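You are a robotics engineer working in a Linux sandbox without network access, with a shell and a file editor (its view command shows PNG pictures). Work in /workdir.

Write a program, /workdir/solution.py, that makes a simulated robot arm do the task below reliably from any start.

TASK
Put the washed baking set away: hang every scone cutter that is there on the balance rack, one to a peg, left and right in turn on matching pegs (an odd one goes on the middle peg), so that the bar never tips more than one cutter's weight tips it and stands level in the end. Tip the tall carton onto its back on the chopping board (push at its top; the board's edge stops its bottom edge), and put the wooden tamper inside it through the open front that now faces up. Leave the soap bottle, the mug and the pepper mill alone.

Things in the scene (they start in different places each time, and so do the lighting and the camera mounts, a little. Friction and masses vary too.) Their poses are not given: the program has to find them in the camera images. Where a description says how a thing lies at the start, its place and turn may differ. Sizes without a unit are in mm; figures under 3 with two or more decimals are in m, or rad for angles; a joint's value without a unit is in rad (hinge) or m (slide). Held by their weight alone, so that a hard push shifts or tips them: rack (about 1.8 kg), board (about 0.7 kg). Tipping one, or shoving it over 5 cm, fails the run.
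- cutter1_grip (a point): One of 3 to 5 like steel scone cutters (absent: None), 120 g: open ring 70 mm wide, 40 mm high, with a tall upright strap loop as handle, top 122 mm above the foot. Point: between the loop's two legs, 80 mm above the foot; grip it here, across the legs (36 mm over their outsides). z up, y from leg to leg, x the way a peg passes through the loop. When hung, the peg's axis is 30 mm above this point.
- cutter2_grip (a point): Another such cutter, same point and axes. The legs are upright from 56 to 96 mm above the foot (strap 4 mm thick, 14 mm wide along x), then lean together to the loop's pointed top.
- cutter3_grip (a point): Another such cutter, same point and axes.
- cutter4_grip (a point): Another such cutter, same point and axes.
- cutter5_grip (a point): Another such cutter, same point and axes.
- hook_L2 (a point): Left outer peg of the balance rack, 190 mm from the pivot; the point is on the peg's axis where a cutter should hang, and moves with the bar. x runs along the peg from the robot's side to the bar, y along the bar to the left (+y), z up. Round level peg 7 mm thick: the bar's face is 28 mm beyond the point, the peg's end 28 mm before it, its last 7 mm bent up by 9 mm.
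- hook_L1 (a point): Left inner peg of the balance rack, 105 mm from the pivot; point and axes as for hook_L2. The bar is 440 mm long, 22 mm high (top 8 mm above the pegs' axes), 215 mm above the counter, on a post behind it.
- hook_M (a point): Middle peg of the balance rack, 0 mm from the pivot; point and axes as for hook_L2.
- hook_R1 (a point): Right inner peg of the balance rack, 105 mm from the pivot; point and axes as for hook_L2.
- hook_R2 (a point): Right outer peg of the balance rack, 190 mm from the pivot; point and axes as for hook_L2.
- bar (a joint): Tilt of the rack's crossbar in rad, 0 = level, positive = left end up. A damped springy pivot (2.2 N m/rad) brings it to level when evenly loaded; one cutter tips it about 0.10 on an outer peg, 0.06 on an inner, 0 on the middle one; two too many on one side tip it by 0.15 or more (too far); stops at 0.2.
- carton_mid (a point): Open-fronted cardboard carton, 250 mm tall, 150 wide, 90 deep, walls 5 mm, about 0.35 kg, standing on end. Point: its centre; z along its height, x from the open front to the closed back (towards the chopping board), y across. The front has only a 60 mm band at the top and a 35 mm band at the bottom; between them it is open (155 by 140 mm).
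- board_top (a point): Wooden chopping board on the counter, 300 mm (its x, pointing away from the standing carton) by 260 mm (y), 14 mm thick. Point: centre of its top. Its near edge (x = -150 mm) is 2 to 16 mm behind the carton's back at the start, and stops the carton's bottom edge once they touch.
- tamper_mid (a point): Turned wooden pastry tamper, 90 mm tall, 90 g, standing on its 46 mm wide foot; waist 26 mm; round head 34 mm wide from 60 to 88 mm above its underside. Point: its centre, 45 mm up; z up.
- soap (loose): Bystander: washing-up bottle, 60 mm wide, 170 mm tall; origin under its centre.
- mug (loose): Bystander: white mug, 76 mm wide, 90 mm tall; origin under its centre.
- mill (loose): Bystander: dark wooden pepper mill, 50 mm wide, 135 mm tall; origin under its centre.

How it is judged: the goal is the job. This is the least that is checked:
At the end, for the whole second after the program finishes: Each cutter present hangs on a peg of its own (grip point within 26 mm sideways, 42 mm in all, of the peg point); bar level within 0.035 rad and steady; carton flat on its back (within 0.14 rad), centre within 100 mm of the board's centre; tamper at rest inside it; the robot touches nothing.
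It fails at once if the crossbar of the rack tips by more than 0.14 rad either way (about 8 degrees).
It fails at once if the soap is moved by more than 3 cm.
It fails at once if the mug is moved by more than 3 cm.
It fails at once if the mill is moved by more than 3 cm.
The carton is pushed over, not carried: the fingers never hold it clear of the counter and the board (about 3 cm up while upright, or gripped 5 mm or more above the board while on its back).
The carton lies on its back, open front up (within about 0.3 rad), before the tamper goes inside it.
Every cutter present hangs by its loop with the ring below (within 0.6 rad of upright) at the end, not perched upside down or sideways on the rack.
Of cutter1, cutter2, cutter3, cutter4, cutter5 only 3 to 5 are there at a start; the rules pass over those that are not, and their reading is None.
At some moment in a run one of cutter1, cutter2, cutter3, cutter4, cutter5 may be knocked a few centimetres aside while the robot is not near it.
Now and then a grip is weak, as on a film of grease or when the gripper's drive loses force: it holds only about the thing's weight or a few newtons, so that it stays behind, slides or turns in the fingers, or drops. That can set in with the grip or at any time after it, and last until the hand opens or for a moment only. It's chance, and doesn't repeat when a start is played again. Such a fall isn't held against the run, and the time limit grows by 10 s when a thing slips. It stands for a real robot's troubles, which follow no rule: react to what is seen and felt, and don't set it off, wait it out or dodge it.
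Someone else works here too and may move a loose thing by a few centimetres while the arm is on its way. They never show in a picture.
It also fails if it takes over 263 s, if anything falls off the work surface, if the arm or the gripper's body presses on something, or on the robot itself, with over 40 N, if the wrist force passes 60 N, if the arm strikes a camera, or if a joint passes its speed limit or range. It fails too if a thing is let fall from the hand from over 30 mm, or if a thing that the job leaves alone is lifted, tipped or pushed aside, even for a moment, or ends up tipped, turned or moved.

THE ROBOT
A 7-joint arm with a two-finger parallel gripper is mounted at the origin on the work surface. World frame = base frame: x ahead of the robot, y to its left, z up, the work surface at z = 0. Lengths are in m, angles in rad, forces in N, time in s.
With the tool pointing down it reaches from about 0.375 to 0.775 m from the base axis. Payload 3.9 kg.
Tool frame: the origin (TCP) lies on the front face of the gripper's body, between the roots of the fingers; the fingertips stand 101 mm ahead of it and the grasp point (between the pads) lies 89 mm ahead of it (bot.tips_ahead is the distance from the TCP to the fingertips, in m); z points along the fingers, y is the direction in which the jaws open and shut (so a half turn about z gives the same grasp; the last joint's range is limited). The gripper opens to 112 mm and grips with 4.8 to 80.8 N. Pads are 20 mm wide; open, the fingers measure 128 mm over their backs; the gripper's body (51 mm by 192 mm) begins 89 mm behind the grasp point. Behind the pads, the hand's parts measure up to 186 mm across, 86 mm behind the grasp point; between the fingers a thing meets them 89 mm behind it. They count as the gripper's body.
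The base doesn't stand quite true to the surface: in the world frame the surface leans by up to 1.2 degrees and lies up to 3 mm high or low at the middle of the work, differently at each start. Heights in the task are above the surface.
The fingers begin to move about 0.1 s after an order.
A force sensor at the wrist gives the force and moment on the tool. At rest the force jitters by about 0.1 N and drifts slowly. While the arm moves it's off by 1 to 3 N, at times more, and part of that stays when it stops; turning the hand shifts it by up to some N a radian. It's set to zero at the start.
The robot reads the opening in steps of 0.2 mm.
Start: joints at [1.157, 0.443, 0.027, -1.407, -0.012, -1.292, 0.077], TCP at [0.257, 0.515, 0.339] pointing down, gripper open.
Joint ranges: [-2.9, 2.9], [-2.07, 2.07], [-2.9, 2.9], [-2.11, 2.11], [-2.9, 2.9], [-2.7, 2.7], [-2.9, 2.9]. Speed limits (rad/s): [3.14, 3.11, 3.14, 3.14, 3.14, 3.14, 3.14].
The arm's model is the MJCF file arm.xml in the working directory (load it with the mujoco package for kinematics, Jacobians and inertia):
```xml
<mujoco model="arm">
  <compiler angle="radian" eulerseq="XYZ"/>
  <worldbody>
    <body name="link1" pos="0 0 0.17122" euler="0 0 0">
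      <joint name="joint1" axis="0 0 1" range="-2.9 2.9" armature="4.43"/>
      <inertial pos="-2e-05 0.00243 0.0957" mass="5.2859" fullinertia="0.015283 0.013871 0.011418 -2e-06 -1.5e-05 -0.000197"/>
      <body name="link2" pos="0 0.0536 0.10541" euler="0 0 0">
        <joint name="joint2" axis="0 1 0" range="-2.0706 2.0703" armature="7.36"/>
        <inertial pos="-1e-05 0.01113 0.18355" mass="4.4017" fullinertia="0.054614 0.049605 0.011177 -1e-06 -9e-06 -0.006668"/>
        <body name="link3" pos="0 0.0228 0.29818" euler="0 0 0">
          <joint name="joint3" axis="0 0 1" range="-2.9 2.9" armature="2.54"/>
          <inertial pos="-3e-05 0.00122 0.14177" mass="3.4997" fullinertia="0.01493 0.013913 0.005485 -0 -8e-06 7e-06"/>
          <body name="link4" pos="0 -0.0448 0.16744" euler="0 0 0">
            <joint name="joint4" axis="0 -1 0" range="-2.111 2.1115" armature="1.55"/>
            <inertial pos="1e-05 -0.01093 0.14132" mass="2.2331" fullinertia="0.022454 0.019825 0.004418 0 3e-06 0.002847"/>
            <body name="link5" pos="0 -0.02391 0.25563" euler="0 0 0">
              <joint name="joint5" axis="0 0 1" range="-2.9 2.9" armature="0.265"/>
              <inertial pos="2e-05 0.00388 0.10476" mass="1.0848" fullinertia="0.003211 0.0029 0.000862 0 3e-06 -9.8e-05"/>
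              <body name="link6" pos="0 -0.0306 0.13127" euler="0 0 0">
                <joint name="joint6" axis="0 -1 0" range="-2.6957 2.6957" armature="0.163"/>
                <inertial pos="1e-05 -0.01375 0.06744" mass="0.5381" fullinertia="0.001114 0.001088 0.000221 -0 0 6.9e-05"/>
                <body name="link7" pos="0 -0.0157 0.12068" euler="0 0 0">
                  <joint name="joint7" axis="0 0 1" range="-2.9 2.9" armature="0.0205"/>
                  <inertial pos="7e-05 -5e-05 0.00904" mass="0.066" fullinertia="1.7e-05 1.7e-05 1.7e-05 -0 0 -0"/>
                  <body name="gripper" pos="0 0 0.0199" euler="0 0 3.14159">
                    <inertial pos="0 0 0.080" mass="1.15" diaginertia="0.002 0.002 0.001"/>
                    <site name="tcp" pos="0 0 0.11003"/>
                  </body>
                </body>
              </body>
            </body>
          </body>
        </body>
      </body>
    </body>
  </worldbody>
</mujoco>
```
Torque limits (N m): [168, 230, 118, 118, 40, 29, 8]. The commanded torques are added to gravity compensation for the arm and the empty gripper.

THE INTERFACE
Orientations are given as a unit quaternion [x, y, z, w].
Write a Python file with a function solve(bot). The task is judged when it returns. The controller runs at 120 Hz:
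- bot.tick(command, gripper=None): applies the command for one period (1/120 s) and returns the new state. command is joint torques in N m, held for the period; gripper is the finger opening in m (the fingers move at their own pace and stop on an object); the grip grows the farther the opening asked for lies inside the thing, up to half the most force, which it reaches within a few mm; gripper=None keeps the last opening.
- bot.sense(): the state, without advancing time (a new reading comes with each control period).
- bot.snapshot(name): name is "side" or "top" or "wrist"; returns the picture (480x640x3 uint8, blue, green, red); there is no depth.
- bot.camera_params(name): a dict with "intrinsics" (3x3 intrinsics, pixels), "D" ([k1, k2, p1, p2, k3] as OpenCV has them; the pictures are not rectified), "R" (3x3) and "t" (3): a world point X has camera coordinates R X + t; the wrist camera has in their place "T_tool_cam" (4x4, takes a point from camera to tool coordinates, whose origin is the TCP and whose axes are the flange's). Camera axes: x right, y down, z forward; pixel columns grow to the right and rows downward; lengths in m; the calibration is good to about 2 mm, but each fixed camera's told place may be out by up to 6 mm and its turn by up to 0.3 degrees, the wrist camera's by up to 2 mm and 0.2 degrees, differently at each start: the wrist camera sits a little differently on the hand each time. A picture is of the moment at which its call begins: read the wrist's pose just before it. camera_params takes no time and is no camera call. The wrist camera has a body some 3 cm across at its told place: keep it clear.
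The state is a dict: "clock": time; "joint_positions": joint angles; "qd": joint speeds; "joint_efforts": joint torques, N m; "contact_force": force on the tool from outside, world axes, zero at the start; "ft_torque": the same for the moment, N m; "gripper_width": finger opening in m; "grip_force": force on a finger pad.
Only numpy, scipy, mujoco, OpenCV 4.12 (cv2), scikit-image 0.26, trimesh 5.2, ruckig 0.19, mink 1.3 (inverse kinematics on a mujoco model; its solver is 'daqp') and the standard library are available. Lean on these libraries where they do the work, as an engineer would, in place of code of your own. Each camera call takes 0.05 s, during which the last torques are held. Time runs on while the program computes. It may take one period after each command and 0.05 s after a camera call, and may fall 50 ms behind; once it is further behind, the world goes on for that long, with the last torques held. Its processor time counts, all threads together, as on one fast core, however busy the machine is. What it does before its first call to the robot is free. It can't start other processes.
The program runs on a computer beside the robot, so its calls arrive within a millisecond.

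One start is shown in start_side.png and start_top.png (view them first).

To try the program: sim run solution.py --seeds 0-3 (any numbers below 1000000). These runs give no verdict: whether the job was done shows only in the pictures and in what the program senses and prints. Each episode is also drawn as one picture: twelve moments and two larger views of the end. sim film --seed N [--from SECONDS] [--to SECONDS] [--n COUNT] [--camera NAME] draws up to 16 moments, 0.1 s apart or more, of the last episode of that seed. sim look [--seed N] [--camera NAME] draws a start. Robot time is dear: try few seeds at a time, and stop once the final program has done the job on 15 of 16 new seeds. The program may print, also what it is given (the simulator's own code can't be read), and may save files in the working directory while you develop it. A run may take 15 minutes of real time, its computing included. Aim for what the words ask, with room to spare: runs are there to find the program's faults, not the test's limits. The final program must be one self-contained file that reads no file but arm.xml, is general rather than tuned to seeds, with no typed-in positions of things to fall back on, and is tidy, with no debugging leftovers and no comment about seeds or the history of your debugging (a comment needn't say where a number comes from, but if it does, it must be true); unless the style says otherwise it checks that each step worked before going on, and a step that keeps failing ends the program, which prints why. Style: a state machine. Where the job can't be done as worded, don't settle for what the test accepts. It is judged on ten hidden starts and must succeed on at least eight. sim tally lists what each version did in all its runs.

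```bash
cd /workdir; ls -la; cat arm.xml | head -5; sim --help; nproc; python3 --version
```

View /workdir/start_side.png

View /workdir/start_top.png

```text
total 812
drwxr-xr-x  3 agent agent   4096 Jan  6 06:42 .
drwxr-xr-x 23 root  root    4096 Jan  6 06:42 ..
-rw-r--r--  1 agent agent   2406 Jan  1  1970 arm.xml
drwxr-xr-x  2 agent agent   4096 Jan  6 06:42 pics
-rw-r--r--  1 agent agent 390231 Jan  1  1970 start_side.png
-rw-r--r--  1 agent agent 421486 Jan  1  1970 start_top.png
<mujoco model="arm">
  <compiler angle="radian" eulerseq="XYZ"/>
  <worldbody>
    <body name="link1" pos="0 0 0.17122" euler="0 0 0">
      <joint name="joint1" axis="0 0 1" range="-2.9 2.9" armature="4.43"/>
usage: sim [-h] {run,look,film,tally} ...

positional arguments:
  {run,look,film,tally}

options:
  -h, --help            show this help message and exit
4
Python 3.13.15
```

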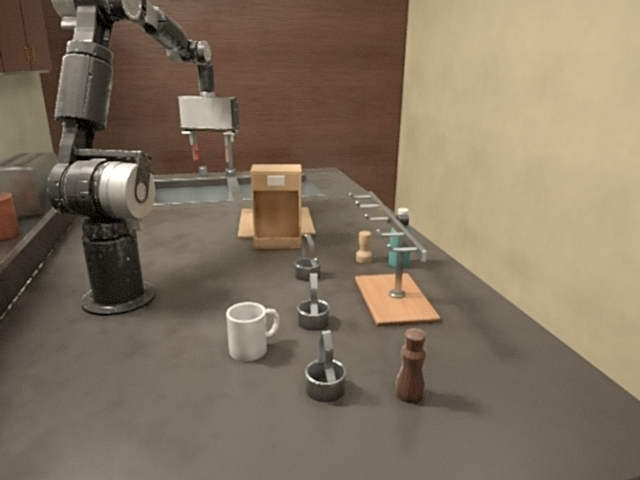

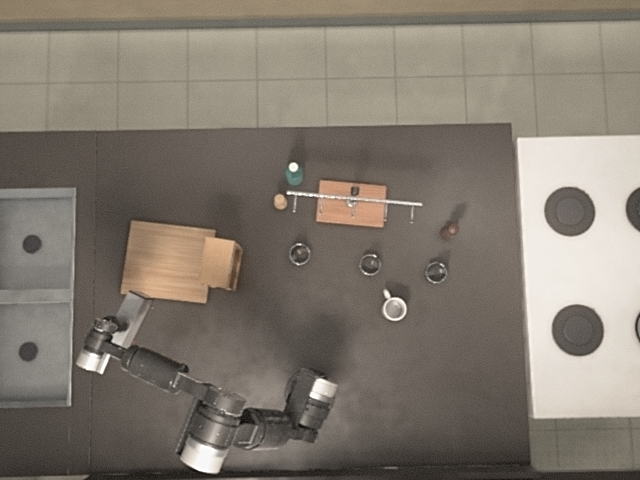

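```bash
cd /workdir; for c in run look film tally; do sim $c --help; done; ls pics; sim tally; pip list 2>/dev/null
```

```text
usage: sim run [-h] [--seeds SEEDS] [--film] program

positional arguments:
  program

options:
  -h, --help     show this help message and exit
  --seeds SEEDS
  --film
usage: sim look [-h] [--seed SEED] [--camera CAMERA]

options:
  -h, --help       show this help message and exit
  --seed SEED
  --camera CAMERA
usage: sim film [-h] [--seed SEED] [--from START] [--to STOP] [--n N]
                [--camera CAMERA]

options:
  -h, --help       show this help message and exit
  --seed SEED
  --from START
  --to STOP
  --n N
  --camera CAMERA
usage: sim tally [-h] [program]

positional arguments:
  program

options:
  -h, --help  show this help message and exit
no runs yet
```

```bash
cd /workdir; for s in 0 1 2 3 4 5; do sim look --seed $s; done; sim look --seed 0 --camera wrist; ls -la pics
```

```text
picture: /workdir/pics/look_1.png
picture: /workdir/pics/look_2.png
picture: /workdir/pics/look_3.png
picture: /workdir/pics/look_4.png
picture: /workdir/pics/look_5.png
picture: /workdir/pics/look_6.png
picture: /workdir/pics/look_7.png
total 2692
drwxr-xr-x 2 agent agent   4096 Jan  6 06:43 .
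drwxr-xr-x 3 agent agent   4096 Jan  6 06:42 ..
-rw-r--r-- 1 agent agent 406448 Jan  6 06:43 look_1.png
-rw-r--r-- 1 agent agent 389910 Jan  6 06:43 look_2.png
-rw-r--r-- 1 agent agent 410065 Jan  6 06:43 look_3.png
-rw-r--r-- 1 agent agent 394998 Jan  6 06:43 look_4.png
-rw-r--r-- 1 agent agent 391519 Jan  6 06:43 look_5.png
-rw-r--r-- 1 agent agent 392598 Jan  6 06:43 look_6.png
-rw-r--r-- 1 agent agent 345740 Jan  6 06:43 look_7.png
```

```bash
cd /workdir; python3 -c "
import cv2,numpy as np
im=[cv2.imread(f'pics/look_{i}.png') for i in range(1,8)]
print([i.shape for i in im])
cv2.imwrite('m.png',np.vstack([np.hstack(im[:3]),np.hstack(im[3:6])]))"
```

View /workdir/m.png

View /workdir/pics/look_7.png

```text
[(480, 640, 3), (480, 640, 3), (480, 640, 3), (480, 640, 3), (480, 640, 3), (480, 640, 3), (480, 640, 3)]
```

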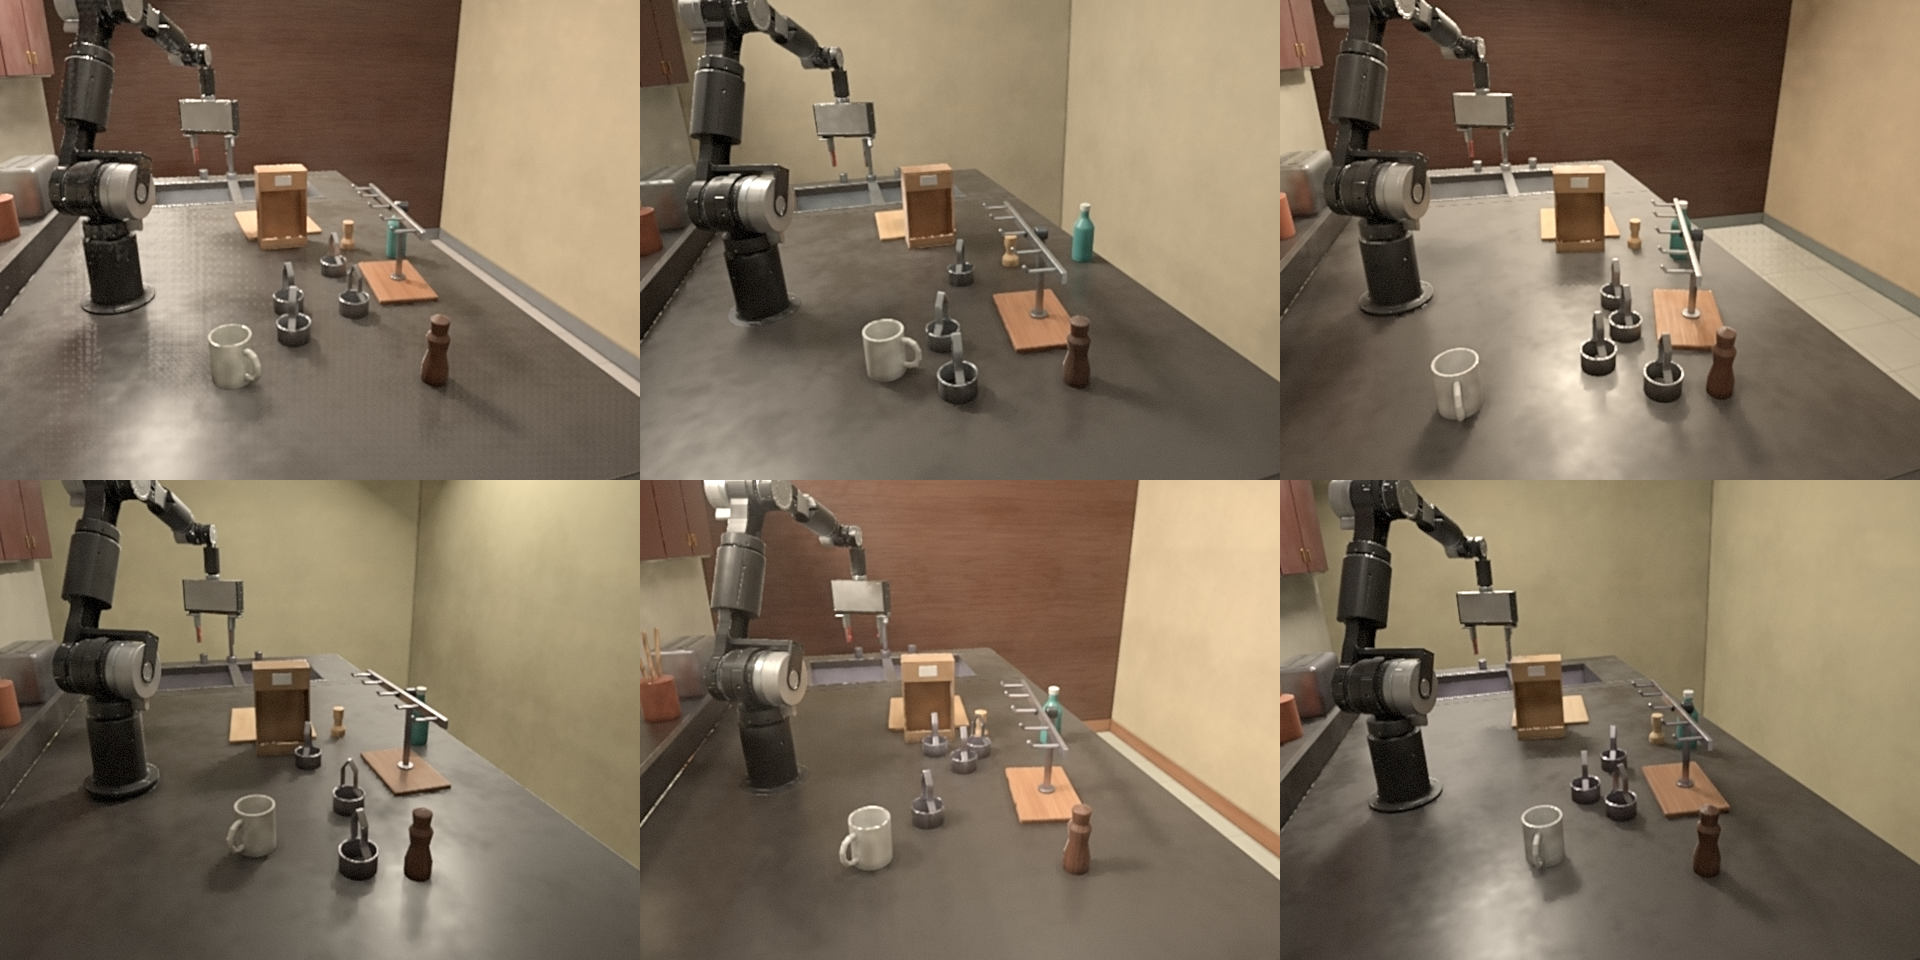

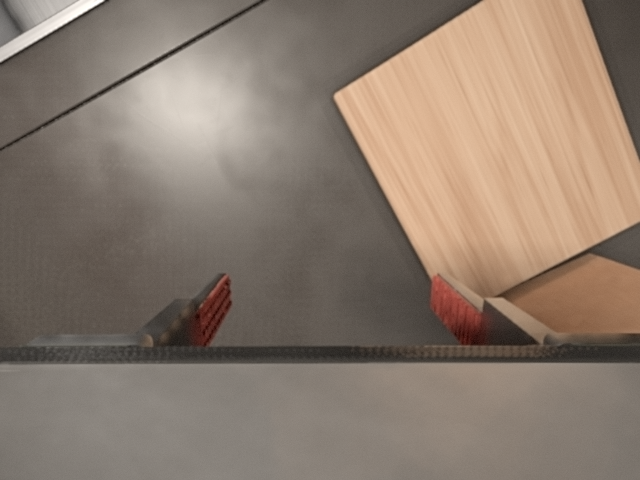

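```bash
cd /workdir; for s in 0 1 2 3 4 5 6 7 8 9 10 11; do sim look --seed $s --camera top; done >/dev/null; python3 -c "
import cv2,numpy as np
im=[cv2.imread(f'pics/look_{i}.png')[100:400,80:560] for i in range(8,20)]
cv2.imwrite('m.png',np.vstack([np.hstack(im[:4]),np.hstack(im[4:8]),np.hstack(im[8:12])]))"
```

View /workdir/m.png

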